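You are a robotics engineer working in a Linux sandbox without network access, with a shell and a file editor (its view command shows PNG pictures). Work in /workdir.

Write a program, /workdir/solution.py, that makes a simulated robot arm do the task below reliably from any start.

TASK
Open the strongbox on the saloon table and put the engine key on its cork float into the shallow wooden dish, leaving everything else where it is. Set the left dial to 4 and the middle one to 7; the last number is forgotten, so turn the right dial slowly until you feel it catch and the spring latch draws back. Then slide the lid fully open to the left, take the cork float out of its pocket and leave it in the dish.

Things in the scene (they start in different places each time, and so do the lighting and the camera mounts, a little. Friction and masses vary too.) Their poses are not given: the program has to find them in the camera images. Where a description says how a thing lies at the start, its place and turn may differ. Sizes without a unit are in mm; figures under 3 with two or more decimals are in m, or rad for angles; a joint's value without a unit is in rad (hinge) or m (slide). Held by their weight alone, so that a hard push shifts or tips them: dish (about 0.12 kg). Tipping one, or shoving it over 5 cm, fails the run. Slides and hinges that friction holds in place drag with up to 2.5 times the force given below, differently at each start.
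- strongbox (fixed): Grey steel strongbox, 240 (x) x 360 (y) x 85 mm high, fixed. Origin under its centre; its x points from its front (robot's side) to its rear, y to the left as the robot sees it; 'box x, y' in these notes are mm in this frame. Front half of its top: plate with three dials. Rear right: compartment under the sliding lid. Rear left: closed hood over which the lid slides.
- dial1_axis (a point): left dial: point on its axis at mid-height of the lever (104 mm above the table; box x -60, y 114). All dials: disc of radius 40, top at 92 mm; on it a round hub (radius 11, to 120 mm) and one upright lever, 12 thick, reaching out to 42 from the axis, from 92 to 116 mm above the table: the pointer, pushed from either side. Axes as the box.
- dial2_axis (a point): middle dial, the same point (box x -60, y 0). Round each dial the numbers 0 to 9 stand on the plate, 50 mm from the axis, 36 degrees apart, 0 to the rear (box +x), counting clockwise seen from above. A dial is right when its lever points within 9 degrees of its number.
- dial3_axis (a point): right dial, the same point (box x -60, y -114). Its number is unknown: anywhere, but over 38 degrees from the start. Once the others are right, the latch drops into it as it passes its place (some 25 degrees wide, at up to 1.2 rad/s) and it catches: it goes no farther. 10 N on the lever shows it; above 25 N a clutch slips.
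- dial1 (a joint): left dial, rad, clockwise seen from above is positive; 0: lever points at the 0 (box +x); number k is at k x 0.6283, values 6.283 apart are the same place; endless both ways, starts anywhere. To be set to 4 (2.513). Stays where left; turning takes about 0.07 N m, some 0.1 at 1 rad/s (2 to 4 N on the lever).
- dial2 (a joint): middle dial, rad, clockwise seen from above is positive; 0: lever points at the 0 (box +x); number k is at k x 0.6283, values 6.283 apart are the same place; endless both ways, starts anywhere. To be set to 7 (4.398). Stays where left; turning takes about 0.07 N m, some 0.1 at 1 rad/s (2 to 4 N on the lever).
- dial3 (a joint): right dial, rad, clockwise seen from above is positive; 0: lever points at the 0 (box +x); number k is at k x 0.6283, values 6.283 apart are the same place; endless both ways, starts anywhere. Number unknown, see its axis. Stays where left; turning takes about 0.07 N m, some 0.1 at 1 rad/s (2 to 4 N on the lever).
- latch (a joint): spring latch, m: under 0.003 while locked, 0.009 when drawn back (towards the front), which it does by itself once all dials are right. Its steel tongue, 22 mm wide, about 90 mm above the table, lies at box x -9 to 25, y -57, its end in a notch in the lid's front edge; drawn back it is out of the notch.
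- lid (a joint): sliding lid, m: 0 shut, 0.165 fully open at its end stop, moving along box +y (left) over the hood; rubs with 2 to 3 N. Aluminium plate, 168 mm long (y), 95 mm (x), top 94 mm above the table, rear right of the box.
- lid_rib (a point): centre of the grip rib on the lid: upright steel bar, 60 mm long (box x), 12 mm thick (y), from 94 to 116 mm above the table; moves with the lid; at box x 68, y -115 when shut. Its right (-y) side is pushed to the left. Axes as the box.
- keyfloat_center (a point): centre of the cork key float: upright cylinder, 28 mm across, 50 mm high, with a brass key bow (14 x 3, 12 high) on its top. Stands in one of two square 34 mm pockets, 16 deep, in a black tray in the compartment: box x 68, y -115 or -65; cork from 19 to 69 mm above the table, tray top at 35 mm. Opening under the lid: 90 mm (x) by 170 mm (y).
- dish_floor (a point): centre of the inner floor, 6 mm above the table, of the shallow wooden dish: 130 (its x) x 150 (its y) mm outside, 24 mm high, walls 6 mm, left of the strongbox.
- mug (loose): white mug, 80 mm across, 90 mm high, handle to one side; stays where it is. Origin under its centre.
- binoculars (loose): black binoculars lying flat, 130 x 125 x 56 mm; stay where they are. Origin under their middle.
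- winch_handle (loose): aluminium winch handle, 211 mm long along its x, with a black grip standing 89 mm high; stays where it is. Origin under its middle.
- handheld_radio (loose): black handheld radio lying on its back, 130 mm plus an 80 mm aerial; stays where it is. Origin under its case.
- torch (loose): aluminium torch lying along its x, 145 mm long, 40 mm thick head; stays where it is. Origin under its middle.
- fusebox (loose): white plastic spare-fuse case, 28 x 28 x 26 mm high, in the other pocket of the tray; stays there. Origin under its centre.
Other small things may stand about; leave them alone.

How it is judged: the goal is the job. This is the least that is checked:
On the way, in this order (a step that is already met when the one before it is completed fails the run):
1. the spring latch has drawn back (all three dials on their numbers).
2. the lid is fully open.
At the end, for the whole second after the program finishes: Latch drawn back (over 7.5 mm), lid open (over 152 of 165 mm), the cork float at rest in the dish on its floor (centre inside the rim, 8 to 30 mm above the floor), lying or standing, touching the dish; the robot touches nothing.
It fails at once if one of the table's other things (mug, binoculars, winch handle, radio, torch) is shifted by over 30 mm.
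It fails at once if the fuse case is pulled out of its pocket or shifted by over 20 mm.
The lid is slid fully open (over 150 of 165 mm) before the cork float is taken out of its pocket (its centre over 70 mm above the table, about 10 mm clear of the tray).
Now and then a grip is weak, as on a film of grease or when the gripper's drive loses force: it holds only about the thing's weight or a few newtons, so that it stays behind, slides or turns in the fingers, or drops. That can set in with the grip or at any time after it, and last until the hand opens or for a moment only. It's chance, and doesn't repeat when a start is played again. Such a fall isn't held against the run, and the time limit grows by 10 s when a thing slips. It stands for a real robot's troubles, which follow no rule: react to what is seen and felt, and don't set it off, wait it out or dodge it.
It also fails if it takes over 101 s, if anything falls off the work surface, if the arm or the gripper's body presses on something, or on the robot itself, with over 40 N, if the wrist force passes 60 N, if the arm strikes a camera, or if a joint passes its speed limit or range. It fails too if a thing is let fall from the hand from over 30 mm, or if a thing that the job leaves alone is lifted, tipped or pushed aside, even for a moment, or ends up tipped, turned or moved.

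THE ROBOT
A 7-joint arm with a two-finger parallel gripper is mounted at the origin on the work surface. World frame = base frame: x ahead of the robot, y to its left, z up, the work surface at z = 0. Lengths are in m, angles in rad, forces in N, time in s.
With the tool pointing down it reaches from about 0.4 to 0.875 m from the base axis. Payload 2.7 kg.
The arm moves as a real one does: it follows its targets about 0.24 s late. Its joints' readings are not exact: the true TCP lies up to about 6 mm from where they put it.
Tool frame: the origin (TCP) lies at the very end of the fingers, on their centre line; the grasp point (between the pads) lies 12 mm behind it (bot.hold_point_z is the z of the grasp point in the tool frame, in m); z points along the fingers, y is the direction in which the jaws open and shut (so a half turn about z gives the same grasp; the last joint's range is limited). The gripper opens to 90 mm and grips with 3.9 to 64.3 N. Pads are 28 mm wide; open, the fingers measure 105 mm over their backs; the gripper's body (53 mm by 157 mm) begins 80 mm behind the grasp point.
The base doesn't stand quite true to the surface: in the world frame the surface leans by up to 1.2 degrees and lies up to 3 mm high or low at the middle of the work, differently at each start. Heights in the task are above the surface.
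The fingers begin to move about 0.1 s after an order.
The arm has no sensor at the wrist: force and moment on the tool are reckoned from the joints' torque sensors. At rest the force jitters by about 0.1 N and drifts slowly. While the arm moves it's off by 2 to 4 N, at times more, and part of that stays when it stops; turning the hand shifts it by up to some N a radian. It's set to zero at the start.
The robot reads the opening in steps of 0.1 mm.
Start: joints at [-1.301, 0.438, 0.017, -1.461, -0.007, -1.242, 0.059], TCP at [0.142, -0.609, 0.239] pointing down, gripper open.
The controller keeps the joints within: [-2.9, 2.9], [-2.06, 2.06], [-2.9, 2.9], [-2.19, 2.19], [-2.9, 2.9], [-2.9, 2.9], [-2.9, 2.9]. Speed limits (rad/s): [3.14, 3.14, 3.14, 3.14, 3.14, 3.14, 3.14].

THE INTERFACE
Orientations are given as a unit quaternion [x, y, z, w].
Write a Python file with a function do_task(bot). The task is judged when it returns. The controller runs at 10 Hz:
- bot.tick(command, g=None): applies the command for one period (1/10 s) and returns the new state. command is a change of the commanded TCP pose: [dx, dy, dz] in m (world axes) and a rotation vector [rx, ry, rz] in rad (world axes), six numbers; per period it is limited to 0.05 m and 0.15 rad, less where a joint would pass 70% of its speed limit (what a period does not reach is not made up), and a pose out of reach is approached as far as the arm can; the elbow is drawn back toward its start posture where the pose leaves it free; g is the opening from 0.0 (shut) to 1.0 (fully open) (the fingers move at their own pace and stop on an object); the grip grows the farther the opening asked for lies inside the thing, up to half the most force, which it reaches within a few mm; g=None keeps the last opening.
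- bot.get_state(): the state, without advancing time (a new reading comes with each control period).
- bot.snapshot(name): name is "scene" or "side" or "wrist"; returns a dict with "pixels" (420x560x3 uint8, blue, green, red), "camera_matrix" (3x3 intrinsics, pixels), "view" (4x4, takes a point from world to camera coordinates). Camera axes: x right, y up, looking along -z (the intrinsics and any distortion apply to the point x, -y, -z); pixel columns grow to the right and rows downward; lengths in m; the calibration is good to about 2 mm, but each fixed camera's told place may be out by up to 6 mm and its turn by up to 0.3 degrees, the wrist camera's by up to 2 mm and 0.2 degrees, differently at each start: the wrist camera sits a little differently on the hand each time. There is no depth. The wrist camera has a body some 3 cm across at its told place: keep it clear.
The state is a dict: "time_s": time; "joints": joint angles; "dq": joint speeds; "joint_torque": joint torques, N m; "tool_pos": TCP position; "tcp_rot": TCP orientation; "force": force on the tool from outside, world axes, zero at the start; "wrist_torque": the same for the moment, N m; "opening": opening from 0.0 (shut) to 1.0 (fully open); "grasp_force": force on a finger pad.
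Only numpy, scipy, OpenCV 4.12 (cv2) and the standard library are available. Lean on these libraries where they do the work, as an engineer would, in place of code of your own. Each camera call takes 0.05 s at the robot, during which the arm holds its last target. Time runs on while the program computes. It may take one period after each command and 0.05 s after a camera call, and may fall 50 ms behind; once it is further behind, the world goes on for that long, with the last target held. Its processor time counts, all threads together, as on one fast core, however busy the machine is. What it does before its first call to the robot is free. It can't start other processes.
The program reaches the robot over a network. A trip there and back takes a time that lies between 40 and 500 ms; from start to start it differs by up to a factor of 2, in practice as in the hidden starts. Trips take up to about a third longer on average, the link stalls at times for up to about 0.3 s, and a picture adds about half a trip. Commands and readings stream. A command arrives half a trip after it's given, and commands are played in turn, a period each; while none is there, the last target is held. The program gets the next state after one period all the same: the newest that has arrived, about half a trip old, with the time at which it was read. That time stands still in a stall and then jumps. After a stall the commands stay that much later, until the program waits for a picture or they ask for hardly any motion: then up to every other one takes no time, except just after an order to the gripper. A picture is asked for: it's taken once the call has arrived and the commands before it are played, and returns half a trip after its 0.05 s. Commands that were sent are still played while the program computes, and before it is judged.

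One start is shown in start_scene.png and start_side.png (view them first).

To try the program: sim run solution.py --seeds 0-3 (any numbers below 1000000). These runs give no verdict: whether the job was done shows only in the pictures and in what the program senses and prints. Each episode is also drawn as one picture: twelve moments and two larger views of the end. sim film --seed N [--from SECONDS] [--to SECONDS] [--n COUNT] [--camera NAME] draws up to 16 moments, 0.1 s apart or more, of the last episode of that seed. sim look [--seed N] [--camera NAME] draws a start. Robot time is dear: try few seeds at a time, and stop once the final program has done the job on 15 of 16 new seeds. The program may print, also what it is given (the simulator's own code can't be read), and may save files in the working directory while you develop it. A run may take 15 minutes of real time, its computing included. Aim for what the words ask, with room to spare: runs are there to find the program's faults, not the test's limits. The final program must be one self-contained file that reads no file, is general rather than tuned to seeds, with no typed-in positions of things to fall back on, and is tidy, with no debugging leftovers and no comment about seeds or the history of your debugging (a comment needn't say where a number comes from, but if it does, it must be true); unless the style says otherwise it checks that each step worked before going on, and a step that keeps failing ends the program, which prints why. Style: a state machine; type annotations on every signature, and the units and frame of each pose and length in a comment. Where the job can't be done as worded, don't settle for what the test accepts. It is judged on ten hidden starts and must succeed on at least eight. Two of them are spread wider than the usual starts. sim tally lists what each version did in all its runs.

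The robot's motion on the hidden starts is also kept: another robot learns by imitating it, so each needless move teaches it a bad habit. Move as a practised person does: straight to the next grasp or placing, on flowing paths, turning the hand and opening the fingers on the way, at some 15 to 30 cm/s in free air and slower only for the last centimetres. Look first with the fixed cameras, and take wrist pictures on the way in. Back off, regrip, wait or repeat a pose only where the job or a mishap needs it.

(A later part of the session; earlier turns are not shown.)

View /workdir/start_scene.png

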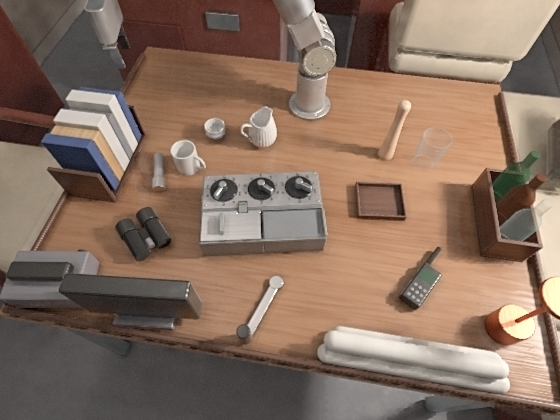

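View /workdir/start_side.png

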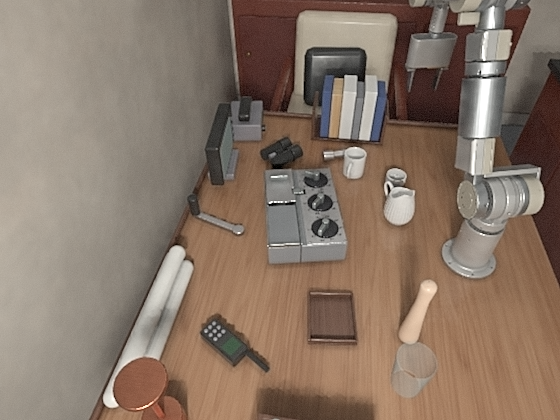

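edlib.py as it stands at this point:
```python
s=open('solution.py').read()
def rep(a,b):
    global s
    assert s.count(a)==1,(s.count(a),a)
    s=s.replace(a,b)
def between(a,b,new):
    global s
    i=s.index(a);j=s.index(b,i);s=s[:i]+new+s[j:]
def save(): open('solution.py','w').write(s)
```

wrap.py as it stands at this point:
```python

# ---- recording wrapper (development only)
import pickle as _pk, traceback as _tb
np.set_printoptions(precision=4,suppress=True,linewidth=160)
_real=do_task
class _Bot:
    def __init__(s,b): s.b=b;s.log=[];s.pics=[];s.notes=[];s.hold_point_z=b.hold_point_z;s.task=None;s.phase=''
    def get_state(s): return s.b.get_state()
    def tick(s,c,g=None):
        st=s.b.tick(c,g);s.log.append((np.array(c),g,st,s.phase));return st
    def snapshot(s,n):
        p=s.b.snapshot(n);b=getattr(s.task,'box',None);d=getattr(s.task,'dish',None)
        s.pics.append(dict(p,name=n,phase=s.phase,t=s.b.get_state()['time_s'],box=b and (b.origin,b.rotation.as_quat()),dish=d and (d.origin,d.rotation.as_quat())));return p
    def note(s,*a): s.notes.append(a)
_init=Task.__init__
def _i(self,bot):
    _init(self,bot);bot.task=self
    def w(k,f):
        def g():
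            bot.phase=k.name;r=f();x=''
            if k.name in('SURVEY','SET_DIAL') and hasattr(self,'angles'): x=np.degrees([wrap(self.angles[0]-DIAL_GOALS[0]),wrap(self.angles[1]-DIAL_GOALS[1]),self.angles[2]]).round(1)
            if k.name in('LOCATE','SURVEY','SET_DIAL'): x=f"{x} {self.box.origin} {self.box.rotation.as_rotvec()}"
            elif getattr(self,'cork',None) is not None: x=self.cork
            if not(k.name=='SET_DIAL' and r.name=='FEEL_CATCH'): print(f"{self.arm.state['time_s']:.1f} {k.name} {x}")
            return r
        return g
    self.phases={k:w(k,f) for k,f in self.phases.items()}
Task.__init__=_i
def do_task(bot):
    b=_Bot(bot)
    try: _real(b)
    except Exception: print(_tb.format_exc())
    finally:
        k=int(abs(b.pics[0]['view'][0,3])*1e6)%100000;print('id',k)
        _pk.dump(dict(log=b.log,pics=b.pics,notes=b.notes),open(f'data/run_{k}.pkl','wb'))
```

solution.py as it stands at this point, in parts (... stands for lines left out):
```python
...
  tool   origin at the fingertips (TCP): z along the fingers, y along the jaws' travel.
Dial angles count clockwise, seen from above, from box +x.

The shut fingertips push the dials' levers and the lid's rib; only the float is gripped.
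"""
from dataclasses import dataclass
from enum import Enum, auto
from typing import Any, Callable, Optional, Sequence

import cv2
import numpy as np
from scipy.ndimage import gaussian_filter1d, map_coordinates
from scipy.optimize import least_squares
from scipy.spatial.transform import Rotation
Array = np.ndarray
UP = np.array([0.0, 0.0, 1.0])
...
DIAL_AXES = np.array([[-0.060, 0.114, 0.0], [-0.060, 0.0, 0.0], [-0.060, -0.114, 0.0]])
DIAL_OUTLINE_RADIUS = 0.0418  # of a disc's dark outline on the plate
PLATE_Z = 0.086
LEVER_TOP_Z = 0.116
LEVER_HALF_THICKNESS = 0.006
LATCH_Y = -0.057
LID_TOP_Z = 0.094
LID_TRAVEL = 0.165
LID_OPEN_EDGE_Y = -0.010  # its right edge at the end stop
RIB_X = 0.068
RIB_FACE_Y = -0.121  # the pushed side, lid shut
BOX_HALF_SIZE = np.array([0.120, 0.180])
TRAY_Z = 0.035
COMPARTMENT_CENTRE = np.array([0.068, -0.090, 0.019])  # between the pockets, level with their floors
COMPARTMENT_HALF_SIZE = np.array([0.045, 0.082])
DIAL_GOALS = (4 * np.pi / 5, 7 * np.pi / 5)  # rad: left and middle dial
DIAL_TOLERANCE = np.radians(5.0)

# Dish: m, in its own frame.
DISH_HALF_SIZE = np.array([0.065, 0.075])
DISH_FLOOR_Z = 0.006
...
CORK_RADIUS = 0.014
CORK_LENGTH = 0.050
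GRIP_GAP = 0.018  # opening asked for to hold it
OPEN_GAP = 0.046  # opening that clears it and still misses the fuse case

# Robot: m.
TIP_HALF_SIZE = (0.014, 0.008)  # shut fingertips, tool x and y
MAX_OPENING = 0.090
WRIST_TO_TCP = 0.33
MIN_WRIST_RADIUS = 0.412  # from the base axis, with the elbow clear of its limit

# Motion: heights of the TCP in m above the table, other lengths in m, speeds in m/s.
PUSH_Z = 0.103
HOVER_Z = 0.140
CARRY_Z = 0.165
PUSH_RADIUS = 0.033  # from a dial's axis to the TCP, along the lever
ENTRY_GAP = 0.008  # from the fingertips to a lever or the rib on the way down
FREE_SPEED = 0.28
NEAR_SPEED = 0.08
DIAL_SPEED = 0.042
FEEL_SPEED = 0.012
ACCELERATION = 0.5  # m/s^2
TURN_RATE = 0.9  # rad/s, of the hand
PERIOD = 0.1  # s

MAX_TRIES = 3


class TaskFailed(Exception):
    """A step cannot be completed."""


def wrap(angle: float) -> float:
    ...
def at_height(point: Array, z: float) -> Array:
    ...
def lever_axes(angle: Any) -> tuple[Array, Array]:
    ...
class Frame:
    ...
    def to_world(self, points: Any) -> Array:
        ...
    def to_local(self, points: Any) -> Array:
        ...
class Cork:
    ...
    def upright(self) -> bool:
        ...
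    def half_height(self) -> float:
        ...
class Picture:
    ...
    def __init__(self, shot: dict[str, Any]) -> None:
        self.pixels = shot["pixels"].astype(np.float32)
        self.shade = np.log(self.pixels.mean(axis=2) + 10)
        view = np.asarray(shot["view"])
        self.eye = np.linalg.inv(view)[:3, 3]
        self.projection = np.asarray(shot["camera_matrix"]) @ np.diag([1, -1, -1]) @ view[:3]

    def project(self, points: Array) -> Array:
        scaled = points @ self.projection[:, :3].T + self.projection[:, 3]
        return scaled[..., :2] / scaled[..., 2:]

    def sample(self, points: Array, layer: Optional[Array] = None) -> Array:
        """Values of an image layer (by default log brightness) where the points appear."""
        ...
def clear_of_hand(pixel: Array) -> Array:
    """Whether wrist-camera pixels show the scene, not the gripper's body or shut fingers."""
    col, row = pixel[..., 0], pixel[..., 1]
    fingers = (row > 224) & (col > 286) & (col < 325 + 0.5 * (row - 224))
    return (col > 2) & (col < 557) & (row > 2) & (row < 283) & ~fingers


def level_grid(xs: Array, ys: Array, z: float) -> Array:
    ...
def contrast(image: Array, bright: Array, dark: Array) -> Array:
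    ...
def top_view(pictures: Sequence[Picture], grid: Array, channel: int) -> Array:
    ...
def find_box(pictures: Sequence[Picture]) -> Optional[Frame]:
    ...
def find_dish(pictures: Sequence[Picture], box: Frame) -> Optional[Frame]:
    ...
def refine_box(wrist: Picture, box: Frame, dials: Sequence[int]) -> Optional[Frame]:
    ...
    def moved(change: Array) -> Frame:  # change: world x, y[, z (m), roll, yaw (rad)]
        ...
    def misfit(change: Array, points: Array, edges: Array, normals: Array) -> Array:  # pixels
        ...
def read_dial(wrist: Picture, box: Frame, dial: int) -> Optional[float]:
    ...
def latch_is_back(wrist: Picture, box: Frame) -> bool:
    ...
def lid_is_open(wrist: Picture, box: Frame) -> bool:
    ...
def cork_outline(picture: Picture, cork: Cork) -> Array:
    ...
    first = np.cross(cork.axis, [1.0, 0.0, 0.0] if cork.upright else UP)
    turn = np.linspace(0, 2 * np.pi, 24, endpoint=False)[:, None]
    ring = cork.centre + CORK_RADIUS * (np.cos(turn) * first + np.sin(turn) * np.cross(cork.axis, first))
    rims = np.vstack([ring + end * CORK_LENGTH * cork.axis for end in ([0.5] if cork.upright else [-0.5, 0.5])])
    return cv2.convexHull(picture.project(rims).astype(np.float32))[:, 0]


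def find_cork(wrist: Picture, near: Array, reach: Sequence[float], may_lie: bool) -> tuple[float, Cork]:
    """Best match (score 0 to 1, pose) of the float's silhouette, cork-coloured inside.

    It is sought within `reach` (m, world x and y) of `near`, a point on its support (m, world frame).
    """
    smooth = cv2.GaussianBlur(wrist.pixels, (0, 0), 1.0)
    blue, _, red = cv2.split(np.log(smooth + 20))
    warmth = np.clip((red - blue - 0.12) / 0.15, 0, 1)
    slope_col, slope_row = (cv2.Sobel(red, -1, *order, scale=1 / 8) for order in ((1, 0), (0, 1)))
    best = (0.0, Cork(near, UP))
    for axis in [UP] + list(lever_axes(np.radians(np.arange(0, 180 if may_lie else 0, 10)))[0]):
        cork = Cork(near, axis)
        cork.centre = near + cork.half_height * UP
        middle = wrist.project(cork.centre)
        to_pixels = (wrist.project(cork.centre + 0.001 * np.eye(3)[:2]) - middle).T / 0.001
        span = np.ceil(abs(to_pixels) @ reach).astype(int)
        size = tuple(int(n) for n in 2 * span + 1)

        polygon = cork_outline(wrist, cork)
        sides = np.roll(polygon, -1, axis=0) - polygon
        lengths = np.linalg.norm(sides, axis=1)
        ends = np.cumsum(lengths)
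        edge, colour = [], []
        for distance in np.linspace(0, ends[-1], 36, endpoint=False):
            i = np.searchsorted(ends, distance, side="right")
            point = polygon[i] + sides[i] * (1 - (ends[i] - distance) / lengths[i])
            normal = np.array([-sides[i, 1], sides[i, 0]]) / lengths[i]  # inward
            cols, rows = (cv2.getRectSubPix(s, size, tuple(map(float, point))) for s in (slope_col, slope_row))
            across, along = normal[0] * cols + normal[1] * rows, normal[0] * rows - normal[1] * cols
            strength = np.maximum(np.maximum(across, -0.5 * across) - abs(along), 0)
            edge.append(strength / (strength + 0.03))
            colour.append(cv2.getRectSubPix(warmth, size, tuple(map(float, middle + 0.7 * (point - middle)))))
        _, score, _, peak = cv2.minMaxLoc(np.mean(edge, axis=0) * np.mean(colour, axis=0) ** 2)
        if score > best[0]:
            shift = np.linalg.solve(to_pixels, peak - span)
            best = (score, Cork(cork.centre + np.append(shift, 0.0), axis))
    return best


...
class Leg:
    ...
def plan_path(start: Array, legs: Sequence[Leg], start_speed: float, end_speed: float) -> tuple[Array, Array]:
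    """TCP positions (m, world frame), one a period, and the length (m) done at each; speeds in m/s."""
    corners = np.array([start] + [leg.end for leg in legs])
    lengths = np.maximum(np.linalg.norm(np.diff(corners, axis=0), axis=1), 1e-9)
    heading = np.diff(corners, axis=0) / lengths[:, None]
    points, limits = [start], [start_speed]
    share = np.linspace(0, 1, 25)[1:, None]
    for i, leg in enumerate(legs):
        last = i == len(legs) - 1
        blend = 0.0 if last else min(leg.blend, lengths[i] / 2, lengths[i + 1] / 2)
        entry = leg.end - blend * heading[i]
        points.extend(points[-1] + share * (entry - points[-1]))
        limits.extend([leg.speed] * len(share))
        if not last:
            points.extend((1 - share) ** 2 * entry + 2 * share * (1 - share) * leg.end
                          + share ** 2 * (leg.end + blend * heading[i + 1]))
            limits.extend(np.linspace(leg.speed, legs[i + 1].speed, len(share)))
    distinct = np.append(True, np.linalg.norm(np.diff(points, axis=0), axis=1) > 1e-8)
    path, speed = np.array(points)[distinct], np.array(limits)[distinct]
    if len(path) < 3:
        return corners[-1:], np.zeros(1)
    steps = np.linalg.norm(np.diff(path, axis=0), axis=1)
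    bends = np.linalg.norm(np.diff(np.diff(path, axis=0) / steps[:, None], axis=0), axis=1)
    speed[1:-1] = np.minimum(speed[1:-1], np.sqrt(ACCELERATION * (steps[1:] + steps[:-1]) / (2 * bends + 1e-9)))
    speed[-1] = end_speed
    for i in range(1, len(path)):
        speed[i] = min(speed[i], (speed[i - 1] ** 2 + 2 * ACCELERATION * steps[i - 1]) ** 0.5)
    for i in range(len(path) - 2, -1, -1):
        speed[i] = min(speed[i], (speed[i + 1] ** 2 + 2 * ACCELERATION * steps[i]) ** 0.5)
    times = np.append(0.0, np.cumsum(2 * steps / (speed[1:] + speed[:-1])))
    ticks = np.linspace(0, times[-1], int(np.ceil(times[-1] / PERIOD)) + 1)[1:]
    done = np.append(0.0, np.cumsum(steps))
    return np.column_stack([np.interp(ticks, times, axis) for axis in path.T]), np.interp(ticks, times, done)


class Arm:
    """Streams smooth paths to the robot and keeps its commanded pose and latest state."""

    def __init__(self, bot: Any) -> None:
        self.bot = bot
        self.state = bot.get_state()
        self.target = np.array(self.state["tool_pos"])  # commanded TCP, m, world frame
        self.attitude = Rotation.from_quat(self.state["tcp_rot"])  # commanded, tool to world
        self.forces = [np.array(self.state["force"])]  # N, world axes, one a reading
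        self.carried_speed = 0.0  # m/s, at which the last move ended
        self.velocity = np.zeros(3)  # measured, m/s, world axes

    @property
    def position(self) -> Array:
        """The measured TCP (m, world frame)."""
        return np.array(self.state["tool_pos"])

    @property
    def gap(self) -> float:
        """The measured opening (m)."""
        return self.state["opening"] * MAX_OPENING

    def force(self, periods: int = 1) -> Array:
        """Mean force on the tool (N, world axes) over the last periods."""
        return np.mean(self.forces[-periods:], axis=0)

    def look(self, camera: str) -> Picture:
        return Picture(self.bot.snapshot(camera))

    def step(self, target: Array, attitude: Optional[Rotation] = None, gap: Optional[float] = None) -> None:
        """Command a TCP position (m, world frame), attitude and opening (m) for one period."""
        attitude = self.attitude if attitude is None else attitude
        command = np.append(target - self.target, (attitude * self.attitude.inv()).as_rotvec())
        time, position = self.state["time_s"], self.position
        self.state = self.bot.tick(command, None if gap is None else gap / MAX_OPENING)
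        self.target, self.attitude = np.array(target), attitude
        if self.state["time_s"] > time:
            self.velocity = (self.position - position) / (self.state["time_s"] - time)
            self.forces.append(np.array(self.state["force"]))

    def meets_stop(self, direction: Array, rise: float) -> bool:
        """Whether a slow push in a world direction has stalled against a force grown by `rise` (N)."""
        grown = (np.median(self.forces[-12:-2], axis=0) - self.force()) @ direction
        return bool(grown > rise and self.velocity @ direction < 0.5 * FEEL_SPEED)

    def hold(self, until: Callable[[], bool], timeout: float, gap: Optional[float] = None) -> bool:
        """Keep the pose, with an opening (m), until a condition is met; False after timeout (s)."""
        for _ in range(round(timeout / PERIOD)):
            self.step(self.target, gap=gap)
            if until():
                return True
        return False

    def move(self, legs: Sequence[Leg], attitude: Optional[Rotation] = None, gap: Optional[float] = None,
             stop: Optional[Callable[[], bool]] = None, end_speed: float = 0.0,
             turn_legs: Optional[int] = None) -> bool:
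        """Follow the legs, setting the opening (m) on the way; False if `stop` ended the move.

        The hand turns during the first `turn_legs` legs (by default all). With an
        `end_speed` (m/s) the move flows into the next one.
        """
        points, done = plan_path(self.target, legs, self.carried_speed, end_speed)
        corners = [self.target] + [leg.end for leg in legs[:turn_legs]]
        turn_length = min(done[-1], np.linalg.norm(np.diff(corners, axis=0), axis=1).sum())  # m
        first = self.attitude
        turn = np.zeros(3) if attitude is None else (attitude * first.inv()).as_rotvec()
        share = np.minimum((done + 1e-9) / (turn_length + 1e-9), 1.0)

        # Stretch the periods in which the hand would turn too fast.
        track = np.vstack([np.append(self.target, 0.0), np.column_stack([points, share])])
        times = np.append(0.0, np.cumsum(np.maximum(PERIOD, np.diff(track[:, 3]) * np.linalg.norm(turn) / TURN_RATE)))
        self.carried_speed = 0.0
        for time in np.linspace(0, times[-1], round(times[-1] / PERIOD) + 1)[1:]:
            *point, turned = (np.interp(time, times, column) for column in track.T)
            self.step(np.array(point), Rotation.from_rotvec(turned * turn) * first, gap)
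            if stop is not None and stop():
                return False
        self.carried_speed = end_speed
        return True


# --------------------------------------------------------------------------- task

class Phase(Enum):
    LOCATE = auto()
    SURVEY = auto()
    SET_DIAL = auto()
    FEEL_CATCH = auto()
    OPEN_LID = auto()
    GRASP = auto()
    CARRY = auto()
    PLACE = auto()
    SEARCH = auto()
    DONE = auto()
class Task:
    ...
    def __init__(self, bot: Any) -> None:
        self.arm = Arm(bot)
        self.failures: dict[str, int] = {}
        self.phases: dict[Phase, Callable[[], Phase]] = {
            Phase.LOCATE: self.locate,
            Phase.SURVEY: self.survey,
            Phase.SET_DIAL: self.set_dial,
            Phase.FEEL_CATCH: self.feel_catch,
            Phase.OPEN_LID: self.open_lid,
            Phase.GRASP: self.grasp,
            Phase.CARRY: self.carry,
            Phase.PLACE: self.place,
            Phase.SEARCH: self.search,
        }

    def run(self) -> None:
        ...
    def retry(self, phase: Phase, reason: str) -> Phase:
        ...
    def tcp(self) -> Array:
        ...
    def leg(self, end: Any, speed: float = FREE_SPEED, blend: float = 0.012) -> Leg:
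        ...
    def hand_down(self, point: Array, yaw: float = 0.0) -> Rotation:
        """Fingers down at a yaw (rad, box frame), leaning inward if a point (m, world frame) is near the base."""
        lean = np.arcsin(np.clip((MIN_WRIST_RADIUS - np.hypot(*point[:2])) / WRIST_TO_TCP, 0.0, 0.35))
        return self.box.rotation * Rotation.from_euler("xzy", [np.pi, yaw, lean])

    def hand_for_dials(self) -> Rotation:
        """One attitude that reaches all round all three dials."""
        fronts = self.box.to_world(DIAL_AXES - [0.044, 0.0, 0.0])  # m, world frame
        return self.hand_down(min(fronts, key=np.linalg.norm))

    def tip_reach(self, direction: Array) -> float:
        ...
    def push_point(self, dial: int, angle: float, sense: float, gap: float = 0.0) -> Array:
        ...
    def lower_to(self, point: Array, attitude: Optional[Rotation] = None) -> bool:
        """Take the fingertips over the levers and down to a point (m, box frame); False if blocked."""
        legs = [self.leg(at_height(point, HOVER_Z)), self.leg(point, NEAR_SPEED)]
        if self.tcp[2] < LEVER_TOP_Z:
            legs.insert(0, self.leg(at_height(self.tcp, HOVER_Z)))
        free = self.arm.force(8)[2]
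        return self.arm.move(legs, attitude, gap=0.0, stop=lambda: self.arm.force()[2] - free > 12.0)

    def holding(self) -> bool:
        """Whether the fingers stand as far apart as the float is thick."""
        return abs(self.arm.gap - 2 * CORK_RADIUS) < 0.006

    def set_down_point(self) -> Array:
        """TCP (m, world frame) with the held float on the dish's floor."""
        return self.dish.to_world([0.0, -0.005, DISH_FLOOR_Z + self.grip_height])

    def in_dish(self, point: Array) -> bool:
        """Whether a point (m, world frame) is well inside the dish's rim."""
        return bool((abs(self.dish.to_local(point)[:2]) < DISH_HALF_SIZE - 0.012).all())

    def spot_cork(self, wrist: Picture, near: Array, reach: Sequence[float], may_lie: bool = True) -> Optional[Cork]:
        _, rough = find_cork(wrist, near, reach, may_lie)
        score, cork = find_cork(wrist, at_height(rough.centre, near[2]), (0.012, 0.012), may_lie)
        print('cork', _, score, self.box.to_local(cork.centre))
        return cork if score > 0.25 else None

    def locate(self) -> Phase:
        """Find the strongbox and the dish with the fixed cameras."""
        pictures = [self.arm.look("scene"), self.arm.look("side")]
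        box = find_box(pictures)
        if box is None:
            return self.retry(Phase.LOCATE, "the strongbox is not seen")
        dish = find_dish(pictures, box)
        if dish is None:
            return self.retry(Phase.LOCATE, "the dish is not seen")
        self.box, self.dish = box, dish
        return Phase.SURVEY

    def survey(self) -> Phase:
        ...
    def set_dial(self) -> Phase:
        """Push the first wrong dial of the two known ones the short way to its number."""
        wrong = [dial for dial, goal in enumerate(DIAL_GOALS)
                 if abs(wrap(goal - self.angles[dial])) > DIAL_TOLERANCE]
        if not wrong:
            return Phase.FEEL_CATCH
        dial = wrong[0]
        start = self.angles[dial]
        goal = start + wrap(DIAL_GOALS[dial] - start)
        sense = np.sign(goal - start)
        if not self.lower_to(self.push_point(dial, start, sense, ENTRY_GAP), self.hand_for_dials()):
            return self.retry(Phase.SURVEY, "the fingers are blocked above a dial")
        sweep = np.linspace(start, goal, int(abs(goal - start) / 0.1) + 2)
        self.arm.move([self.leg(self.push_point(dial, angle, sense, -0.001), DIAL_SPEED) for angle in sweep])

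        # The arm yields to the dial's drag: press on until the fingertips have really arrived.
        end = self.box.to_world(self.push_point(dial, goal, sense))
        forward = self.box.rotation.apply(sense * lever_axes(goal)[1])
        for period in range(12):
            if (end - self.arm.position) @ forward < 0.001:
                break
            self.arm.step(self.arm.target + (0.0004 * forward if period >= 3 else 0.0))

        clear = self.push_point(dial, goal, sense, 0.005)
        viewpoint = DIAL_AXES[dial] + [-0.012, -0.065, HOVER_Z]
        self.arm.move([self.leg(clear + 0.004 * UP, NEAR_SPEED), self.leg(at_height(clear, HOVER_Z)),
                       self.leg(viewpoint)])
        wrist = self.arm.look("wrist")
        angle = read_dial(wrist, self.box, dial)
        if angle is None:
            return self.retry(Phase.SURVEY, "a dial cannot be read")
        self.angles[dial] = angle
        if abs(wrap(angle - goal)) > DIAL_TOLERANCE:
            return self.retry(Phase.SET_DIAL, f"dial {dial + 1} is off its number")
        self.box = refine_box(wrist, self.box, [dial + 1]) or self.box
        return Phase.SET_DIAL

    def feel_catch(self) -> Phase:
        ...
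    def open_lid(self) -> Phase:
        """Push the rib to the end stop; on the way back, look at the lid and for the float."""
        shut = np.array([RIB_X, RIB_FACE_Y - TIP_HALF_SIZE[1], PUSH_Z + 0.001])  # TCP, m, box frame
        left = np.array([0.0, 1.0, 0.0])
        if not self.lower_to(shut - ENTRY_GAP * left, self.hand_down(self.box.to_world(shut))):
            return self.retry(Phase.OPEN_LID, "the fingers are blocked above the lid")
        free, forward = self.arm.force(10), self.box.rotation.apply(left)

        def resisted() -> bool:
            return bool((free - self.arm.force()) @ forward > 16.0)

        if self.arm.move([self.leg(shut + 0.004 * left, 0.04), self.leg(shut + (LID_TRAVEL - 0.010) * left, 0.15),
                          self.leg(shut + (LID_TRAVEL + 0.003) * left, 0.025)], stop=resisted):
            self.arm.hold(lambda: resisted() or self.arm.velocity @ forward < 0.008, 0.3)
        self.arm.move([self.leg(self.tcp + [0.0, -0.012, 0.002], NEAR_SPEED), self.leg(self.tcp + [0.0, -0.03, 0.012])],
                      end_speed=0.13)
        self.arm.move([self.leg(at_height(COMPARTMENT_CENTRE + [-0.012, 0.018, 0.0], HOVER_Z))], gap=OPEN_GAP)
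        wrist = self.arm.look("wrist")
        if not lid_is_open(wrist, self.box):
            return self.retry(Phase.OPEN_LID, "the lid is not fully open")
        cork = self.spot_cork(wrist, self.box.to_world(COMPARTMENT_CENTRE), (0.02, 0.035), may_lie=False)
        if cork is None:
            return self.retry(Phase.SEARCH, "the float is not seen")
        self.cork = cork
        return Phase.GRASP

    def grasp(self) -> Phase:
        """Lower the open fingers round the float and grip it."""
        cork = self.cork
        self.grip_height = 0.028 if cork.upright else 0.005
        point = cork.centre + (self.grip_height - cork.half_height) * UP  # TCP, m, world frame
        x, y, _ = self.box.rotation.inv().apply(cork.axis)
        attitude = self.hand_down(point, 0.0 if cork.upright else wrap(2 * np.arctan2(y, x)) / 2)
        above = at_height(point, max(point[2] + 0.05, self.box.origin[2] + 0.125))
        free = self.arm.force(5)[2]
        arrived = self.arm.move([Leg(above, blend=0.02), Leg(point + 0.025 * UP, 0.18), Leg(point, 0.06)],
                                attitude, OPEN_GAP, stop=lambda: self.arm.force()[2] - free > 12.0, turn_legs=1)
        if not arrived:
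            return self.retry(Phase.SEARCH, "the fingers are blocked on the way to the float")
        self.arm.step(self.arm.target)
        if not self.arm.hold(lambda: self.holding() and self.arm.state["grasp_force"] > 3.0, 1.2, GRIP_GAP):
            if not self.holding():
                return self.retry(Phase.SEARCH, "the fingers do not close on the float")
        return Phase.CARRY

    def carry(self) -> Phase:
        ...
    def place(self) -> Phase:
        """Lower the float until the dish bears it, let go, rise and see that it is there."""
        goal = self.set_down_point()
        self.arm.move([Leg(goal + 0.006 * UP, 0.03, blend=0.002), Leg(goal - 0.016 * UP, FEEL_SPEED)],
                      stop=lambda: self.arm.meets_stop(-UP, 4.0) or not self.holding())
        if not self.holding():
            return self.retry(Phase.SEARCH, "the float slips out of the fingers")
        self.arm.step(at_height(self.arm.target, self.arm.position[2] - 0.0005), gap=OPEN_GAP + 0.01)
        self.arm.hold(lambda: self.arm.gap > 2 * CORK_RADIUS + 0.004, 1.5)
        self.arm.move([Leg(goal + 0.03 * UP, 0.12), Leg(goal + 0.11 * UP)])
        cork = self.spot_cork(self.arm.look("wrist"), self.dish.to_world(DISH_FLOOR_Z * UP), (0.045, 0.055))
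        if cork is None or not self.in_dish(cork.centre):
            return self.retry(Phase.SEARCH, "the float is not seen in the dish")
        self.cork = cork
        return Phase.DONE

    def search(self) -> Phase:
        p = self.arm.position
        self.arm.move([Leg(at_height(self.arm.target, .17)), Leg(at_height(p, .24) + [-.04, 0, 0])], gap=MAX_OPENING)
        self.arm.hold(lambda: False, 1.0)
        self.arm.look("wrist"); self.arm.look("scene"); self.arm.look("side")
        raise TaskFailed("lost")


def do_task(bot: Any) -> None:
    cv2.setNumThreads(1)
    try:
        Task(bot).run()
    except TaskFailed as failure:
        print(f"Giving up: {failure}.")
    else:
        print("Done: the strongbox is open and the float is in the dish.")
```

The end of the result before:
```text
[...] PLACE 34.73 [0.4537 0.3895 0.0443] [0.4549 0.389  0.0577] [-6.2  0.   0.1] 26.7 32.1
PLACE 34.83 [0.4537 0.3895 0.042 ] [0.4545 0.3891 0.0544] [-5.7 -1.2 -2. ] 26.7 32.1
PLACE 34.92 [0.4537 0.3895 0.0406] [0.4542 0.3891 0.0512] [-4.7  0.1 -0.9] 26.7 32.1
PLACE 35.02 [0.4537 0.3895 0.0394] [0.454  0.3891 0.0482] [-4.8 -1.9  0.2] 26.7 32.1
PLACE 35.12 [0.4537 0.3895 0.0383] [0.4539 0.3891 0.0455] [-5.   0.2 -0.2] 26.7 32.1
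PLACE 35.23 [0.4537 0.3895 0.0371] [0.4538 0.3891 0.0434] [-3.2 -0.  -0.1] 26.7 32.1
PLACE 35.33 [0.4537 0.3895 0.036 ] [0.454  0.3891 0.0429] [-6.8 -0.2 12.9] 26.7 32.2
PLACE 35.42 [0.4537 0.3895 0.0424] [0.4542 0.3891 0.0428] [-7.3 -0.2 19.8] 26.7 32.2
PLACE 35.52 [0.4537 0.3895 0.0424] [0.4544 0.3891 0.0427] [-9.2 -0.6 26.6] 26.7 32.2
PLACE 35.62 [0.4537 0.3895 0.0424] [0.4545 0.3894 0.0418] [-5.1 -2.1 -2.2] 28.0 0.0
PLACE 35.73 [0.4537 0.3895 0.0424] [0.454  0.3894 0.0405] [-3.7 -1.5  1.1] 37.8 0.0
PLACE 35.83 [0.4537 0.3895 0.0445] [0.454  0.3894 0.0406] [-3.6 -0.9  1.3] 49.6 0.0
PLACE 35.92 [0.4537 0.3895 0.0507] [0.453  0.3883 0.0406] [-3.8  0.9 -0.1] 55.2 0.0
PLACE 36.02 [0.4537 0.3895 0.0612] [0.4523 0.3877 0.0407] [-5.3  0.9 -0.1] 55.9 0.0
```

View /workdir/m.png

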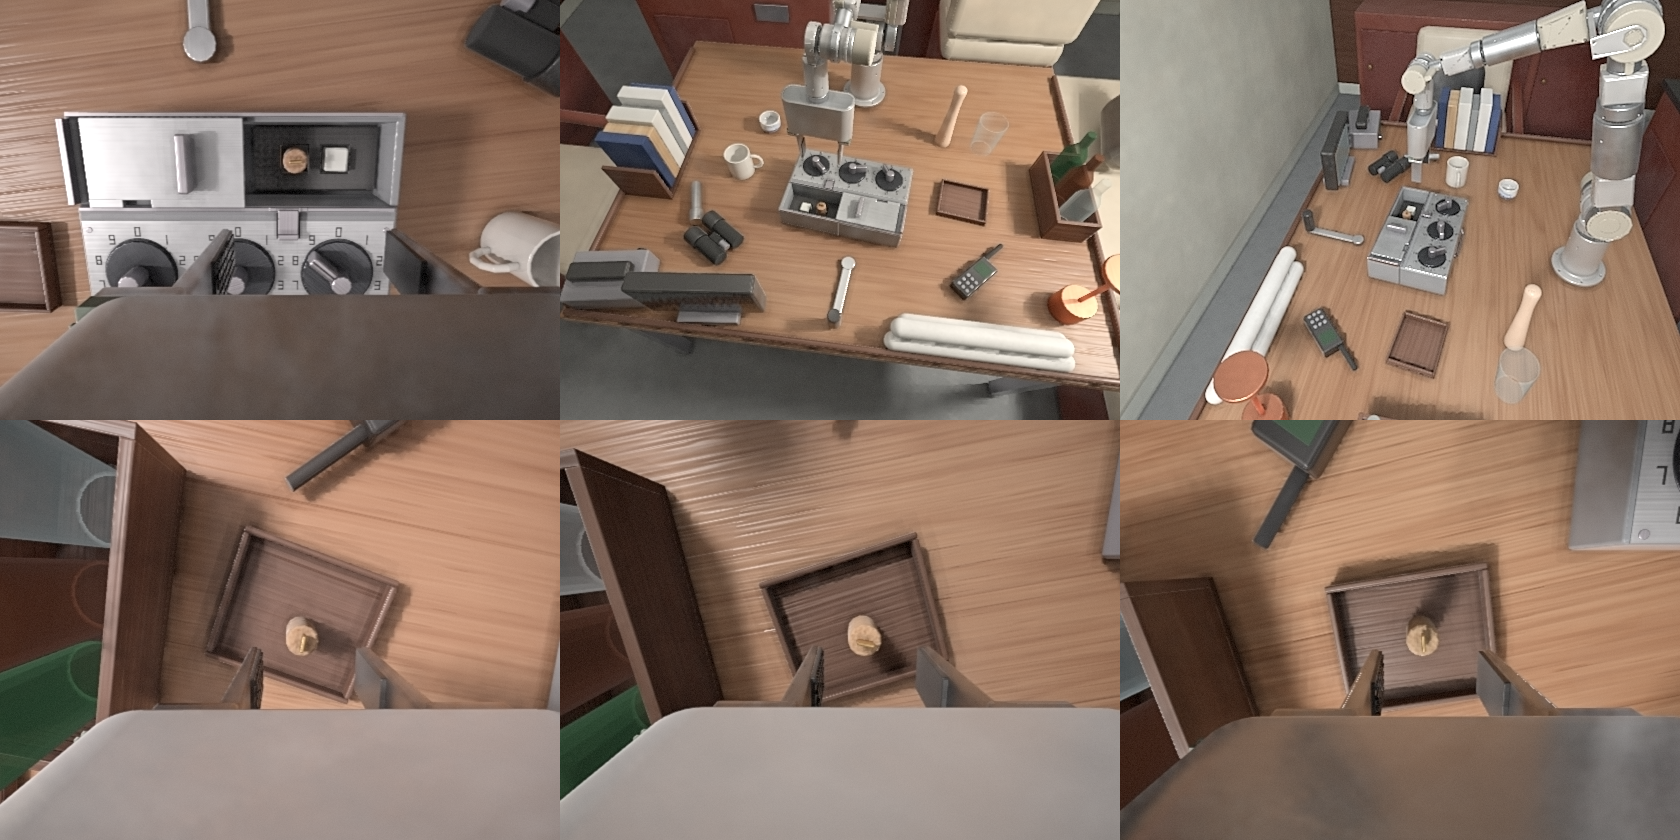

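```bash
cd /workdir; python3 - <<'E'
from edlib import *
rep("(row > 224) & (col > 286) & (col < 325 + 0.5 * (row - 224))","(row > 221) & (col > 284) & (col < 325 + 0.5 * (row - 221))")
rep('''COMPARTMENT_HALF_SIZE =''','''POCKETS = np.array([[0.068, -0.115, 0.019], [0.068, -0.065, 0.019]])  # centres of their floors
COMPARTMENT_HALF_SIZE =''')
rep('''COMPARTMENT_CENTRE = np.array([0.068, -0.090, 0.019])  # between the pockets, level with their floors
''','')
rep('''COMPARTMENT_HALF_SIZE =''','''COMPARTMENT_CENTRE = POCKETS.mean(axis=0)
COMPARTMENT_HALF_SIZE =''')
rep('''CARRY_Z = 0.165
''','''CARRY_Z = 0.165
SEARCH_Z = 0.250
''')
rep('''FEEL_SPEED = 0.012
''','''FEEL_SPEED = 0.012
SET_DOWN_SPEED = 0.008
STALL_SPEED = 0.006
''')
rep('''MAX_TRIES = 3''','''FIRM_GRIP = 10.0  # N on a pad
MAX_TRIES = 3''')
rep("< 0.5 * FEEL_SPEED","< STALL_SPEED")
rep('''    GRASP = auto()
''','''    REACH = auto()
    GRIP = auto()
''')
rep('''            Phase.GRASP: self.grasp,
''','''            Phase.REACH: self.reach,
            Phase.GRIP: self.grip,
''')
rep('''        self.failures: dict''','''        self.trims = [0.0, 0.0]  # rad, added to the aim for a known dial after a miss
        self.failures: dict''')
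rep('''        goal = start + wrap(DIAL_GOALS[dial] - start)
        sense = np.sign(goal - start)
''','''        turn = wrap(DIAL_GOALS[dial] - start)
        goal, sense = start + turn + self.trims[dial], np.sign(turn)
''')
rep('''        if abs(wrap(angle - goal)) > DIAL_TOLERANCE:
''','''        miss = wrap(angle - DIAL_GOALS[dial])
        if abs(miss) > DIAL_TOLERANCE:
            if abs(miss) < 3 * DIAL_TOLERANCE:  # a wider miss is a lost lever, not a bias
                self.trims[dial] -= 0.8 * miss
''')
rep('''MIN_WRIST_RADIUS = 0.412  # from the base axis, with the elbow clear of its limit''','''MIN_WRIST_RADIUS = 0.455  # from the base axis with the TCP on the table; 0.42 m less per m of height''')
rep('''        lean = np.arcsin(np.clip((MIN_WRIST_RADIUS - np.hypot(*point[:2])) / WRIST_TO_TCP, 0.0, 0.35))
''','''        too_near = MIN_WRIST_RADIUS - 0.42 * point[2] - np.hypot(*point[:2])  # m
        lean = np.arcsin(np.clip(too_near / WRIST_TO_TCP, 0.0, 0.35))
''')
rep("DIAL_AXES - [0.044, 0.0, 0.0]","DIAL_AXES + [-0.044, 0.0, PUSH_Z]")
between("    def spot_cork","    def locate",'''    def support(self, point: Array, upright: bool = False) -> Array:
        """The point below a given one (both m, world frame) on which the float would rest."""
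        local = self.box.to_local(point)
        if upright and np.linalg.norm((POCKETS - local)[:, :2], axis=1).min() < 0.014:
            z = POCKETS[0, 2]
        elif (abs(local - COMPARTMENT_CENTRE)[:2] < COMPARTMENT_HALF_SIZE).all():
            z = TRAY_Z
        elif (abs(local[:2]) < BOX_HALF_SIZE).all():
            z = LID_TOP_Z if local[0] > 0.015 else PLATE_Z + 0.004  # the discs stand proud of the plate
        else:
            z = DISH_FLOOR_Z if self.in_dish(point) else 0.0
        return self.box.to_world(at_height(local, z))

    def spot_cork(self, wrist: Picture, places: Sequence[Array], reach: float) -> Optional[Cork]:
        """The float, if it shows within `reach` (m) of one of the places (m, world frame)."""
        matches = [find_cork(wrist, self.support(place), reach) for place in places]
        rough = [cork for _, cork in sorted(matches, key=itemgetter(0))[-5:]]
        score, cork = max((find_cork(wrist, self.support(c.centre, c.upright), 0.025) for c in rough),
                          key=itemgetter(0))
        print('cork', round(score, 2), self.box.to_local(cork.centre), cork.axis)
        return cork if score > 0.35 else None

''')
rep("from typing import","from operator import itemgetter\nfrom typing import")
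rep("reach: Sequence[float], may_lie: bool)","reach: float)")
rep("(m, world x and y) of `near`","(m) of `near`")
rep("180 if may_lie else 0","180")
rep("abs(to_pixels) @ reach","abs(to_pixels).sum(axis=1) * reach")
between("    smooth = cv2.GaussianBlur(wrist","    best = (0.0","    warmth, slope_col, slope_row = wrist.cork_layers\n")
rep('''    def project(self''','''    @cached_property
    def cork_layers(self) -> tuple[Array, Array, Array]:
        """How far each pixel is from grey towards brown (0 to 1), and the red channel's log gradients."""
        blue, _, red = cv2.split(np.log(cv2.GaussianBlur(self.pixels, (0, 0), 1.0) + 20))
        return (np.clip((red - blue - 0.12) / 0.15, 0, 1),
                cv2.Sobel(red, -1, 1, 0, scale=1 / 8), cv2.Sobel(red, -1, 0, 1, scale=1 / 8))

    def project(self''')
rep("from operator","from functools import cached_property\nfrom operator")
rep("self.box.to_world(COMPARTMENT_CENTRE), (0.02, 0.035), may_lie=False)","[self.box.to_world(COMPARTMENT_CENTRE)], 0.035)")
rep('''        self.cork = cork
        return Phase.GRASP
''','''        self.cork = cork
        return Phase.REACH
''')
between("    def grasp(","def do_task",'''    def reach(self) -> Phase:
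        """Lower the open fingers round the float."""
        cork = self.cork
        self.grip_height = 0.028 if cork.upright else 0.004
        point = cork.centre + (self.grip_height - cork.half_height) * UP  # TCP, m, world frame
        x, y, _ = self.box.rotation.inv().apply(cork.axis)
        attitude = self.hand_down(point, 0.0 if cork.upright else wrap(2 * np.arctan2(y, x)) / 2)
        above = at_height(point, max(point[2] + 0.05, self.box.origin[2] + 0.125))
        free = self.arm.force(5)[2]
        if not self.arm.move([Leg(above, blend=0.02), Leg(point + 0.03 * UP, 0.18), Leg(point, 0.06)], attitude,
                             OPEN_GAP, stop=lambda: self.arm.force()[2] - free > BLOCKED_FORCE, turn_legs=1):
            return self.retry(Phase.SEARCH, "the fingers are blocked on the way to the float")
        self.arm.step(point)
        return Phase.GRIP

    def grip(self) -> Phase:
        """Close the fingers and feel that the float is between them."""
        self.arm.hold(self.holding_firmly, 1.2, GRIP_GAP)
        if not self.holding():
            return self.retry(Phase.SEARCH, "the fingers do not close on the float")
        return Phase.CARRY

    def carry(self) -> Phase:
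        """Lift the float straight out and swing it over the lid and down into the dish."""
        start, goal = self.arm.target, self.set_down_point()  # TCP, m, world frame
        height = self.box.origin[2] + CARRY_Z  # m, world frame

        def grip_fails() -> bool:
            barely_lifted = np.linalg.norm(self.arm.target - start) < 0.02
            return not (self.holding_firmly() if barely_lifted else self.holding())

        if self.arm.move([Leg(start + 0.02 * UP, NEAR_SPEED), Leg(at_height(start, height), blend=0.04),
                          Leg(at_height(goal, height), blend=0.06), Leg(goal + 0.025 * UP, 0.2)],
                         stop=grip_fails, end_speed=0.03):
            return Phase.PLACE
        if not self.holding():
            return self.retry(Phase.SEARCH, "the float slips out of the fingers")
        self.arm.step(start)
        self.let_go()
        return self.retry(Phase.GRIP, "the grip is weak")

    def place(self) -> Phase:
        """Lower the float until the dish bears it, let go, rise and see that it is there."""
        goal = self.set_down_point()
        lowest = goal - max(0.012, self.grip_height - 0.006) * UP  # it may have turned in the fingers
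        self.arm.move([Leg(goal + 0.006 * UP, 0.03, blend=0.002), Leg(lowest, SET_DOWN_SPEED)],
                      stop=lambda: self.arm.meets_stop(-UP, 4.0) or not self.holding())
        self.arm.step(at_height(goal, self.arm.position[2]), gap=OPEN_GAP)
        self.let_go()
        self.arm.move([Leg(self.arm.target + 0.03 * UP, 0.12), Leg(self.arm.target + 0.11 * UP)])
        cork = self.spot_cork(self.arm.look("wrist"), [self.dish.origin], 0.055)
        if cork is None or not self.in_dish(cork.centre):
            return self.retry(Phase.SEARCH, "the float is not seen in the dish")
        return Phase.DONE

    def search(self) -> Phase:
        """Look for a lost float from above: first here, then over the box and round the dish."""
        self.arm.move([Leg(at_height(self.arm.target, self.box.origin[2] + CARRY_Z))], gap=OPEN_GAP)
        dish = self.box.to_local(self.dish.origin)
        places = self.box.to_world(level_grid(np.arange(-0.3, 0.31, 0.1), np.arange(-0.3, 0.61, 0.1), 0.0))
        places = np.array([self.support(place) for place in places.reshape(-1, 3)])
        for x, y, _ in (self.tcp, (0.0, 0.0, 0.0), dish - [0.04, 0.08, 0.0], (0.15, 0.2, 0.0)):  # m, box frame
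            wrist = self.look_down_on(self.box.to_world([x, y, 0.0]), SEARCH_Z)
            cols, rows = wrist.project(places).T
            cork = self.spot_cork(wrist, places[(cols > 0) & (cols < 560) & (rows > 0) & (rows < 300)], 0.055)
            if cork is not None:
                close = self.look_down_on(cork.centre, CARRY_Z)
                cork = self.spot_cork(close, [cork.centre], 0.05)
            if cork is not None:
                self.cork = cork
                return Phase.DONE if self.in_dish(cork.centre) else Phase.REACH
        raise TaskFailed("the float cannot be found")


''')
rep('''    def set_down_point''','''    def holding_firmly(self) -> bool:
        return self.holding() and self.arm.state["grasp_force"] > FIRM_GRIP

    def let_go(self) -> None:
        if not self.arm.hold(lambda: self.arm.gap > 2 * CORK_RADIUS + 0.004, 2.0, OPEN_GAP):
            raise TaskFailed("the fingers do not open")

    def look_down_on(self, point: Array, height: float) -> Picture:
        """A wrist picture from over a point (m, world frame), with the TCP at `height` (m) above the table."""
        viewpoint = self.box.to_world(at_height(self.box.to_local(point) - [0.04, 0.0, 0.0], height))
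        self.arm.move([Leg(viewpoint)], self.hand_down(viewpoint), MAX_OPENING)
        return self.arm.look("wrist")

    def set_down_point''')
rep("free > 12.0","free > BLOCKED_FORCE")
rep("FIRM_GRIP = 10","BLOCKED_FORCE = 12.0  # N, upward on the descending fingers\nFIRM_GRIP = 10")
save()
E
cat > drop.py <<'E'

# ---- injected drops (development only): box y at which the fingers open, per carry
_drops=list(DROPS)
_tick=_Bot.tick
def _t(s,c,g=None):
    if s.phase=='CARRY' and _drops and s.task.tcp[1]>_drops[0][0] and s.task.tcp[2]>_drops[0][1] and not getattr(s,'dropped',0):
        _drops.pop(0);g=0.4;s.dropped=1
    if s.phase=='REACH': s.dropped=0
    return _tick(s,c,g)
_Bot.tick=_t
_snap=_Bot.snapshot
def _s(s,n):
    if s.phase=='SEARCH' and n=='wrist' and s.task.tcp[2]>.2: _snap(s,'scene');_snap(s,'side')
    return _snap(s,n)
_Bot.snapshot=_s
E
sed -i "s/elif getattr(self,'cork',None) is not None: x=self.cork//" wrap.py
(cat solution.py wrap.py; echo "DROPS=[(0.03,0),(0.22,.15)]"; cat drop.py) > devdrop.py; sim run devdrop.py --seeds 2-3
```

```text
seed 2: ran (50.25 s, 2.85 s of it while the program computed)
  peaks (forces smoothed over 0.04 s; joint_speed as a share of its limit): {'wrist_N': 15.6, 'joint_speed': 0.2}
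  printed:
    0.0 LOCATE  [ 0.4767 -0.0965  0.    ] [ 0.      0.     -0.2094]
    3.6 SURVEY [-152.  -78.   29.] [ 0.4689 -0.1021 -0.0033] [ 0.0151 -0.0016 -0.1962]
    9.4 SET_DIAL [ -1. -78.  29.] [ 0.4694 -0.1033 -0.0033] [ 0.0151 -0.0016 -0.1962]
    14.3 SET_DIAL [-1.  0. 29.] [ 0.4689 -0.1023 -0.0033] [ 0.0151 -0.0016 -0.1962]
    24.0 FEEL_CATCH 
    cork 0.88 [ 0.0677 -0.066   0.0441] [0. 0. 1.]
    29.4 OPEN_LID 
    31.2 REACH 
    31.7 GRIP 
    Trying again: the grip is weak.
    32.5 CARRY 
    33.0 GRIP 
    Trying again: the float slips out of the fingers.
    34.9 CARRY 
    cork 0.55 [-0.0433  0.3912  0.014 ] [ 0.866 -0.5    0.   ]
    cork 0.41 [-0.0327  0.4322  0.014 ] [ 0.866 -0.5    0.   ]
    39.8 SEARCH 
    42.0 REACH 
    Trying again: the fingers do not close on the float.
    43.2 GRIP 
    cork 0.44 [-0.1769  0.3796  0.02  ] [ 0.1736 -0.9848  0.    ]
    cork 0.44 [-0.1257  0.4124  0.02  ] [-0.9848 -0.1736 -0.    ]
    48.4 SEARCH 
    Done: the strongbox is open and the float is in the dish.
    id 21253
seed 3: ran (87.98 s, 7.13 s of it while the program computed)
  peaks (forces smoothed over 0.04 s; joint_speed as a share of its limit): {'wrist_N': 16.81, 'joint_speed': 0.22}
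  printed:
    0.0 LOCATE  [ 0.4957 -0.0123  0.    ] [ 0.      0.     -0.1047]
    3.7 SURVEY [149. 139.  50.] [ 0.4914 -0.0105 -0.0057] [ 0.0107 -0.0006 -0.1078]
    9.9 SET_DIAL [  1. 139.  50.] [ 0.4922 -0.0108 -0.0057] [ 0.0107 -0.0006 -0.1078]
    15.8 SET_DIAL [ 1.  1. 50.] [ 0.4911 -0.0101 -0.0057] [ 0.0107 -0.0006 -0.1078]
    34.1 FEEL_CATCH 
    cork 0.86 [ 0.0677 -0.066   0.044 ] [0. 0. 1.]
    39.4 OPEN_LID 
    41.0 REACH 
    41.5 GRIP 
    Trying again: the float slips out of the fingers.
    43.4 CARRY 
    cork 0.5 [-0.0463  0.2631  0.014 ] [ 0.9848 -0.1736  0.    ]
    cork 0.48 [-0.1117  0.269   0.014 ] [ 0.9848 -0.1736  0.    ]
    47.5 SEARCH 
    49.5 REACH 
    Trying again: the fingers do not close on the float.
    50.7 GRIP 
    cork 0.56 [-0.0097  0.0696  0.104 ] [ 0.9848 -0.1736  0.    ]
    cork 0.35 [-0.0168  0.0665  0.104 ] [ 0.9848 -0.1736  0.    ]
    cork 0.41 [-0.1651  0.2437  0.014 ] [-0.1736 -0.9848 -0.    ]
    cork 0.45 [-0.1239  0.2614  0.014 ] [ 0.9848 -0.1736  0.    ]
    61.2 SEARCH 
    63.5 REACH 
    Trying again: the fingers do not close on the float.
    64.7 GRIP 
    cork 0.57 [-0.0104  0.0689  0.104 ] [ 0.9848 -0.1736  0.    ]
    cork 0.37 [-0.0143  0.0667  0.104 ] [ 1. -0.  0.]
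    70.3 SEARCH 
    71.9 REACH 
    72.4 GRIP 
    Trying again: the float slips out of the fingers.
    74.2 CARRY 
    cork 0.65 [-0.041   0.2226  0.014 ] [ 1. -0.  0.]
    cork 0.63 [-0.042   0.2229  0.014 ] [ 1. -0.  0.]
    78.3 SEARCH 
    80.3 REACH 
    80.8 GRIP 
    83.2 CARRY 
    cork 0.65 [-0.073   0.3362  0.02  ] [ 1. -0.  0.]
    86.3 PLACE 
    Done: the strongbox is open and the float is in the dish.
    id 10050
seed 2 drawn, picture: /workdir/pics/film_16_2.png
seed 3 drawn, picture: /workdir/pics/film_16_3.png
2 run
```

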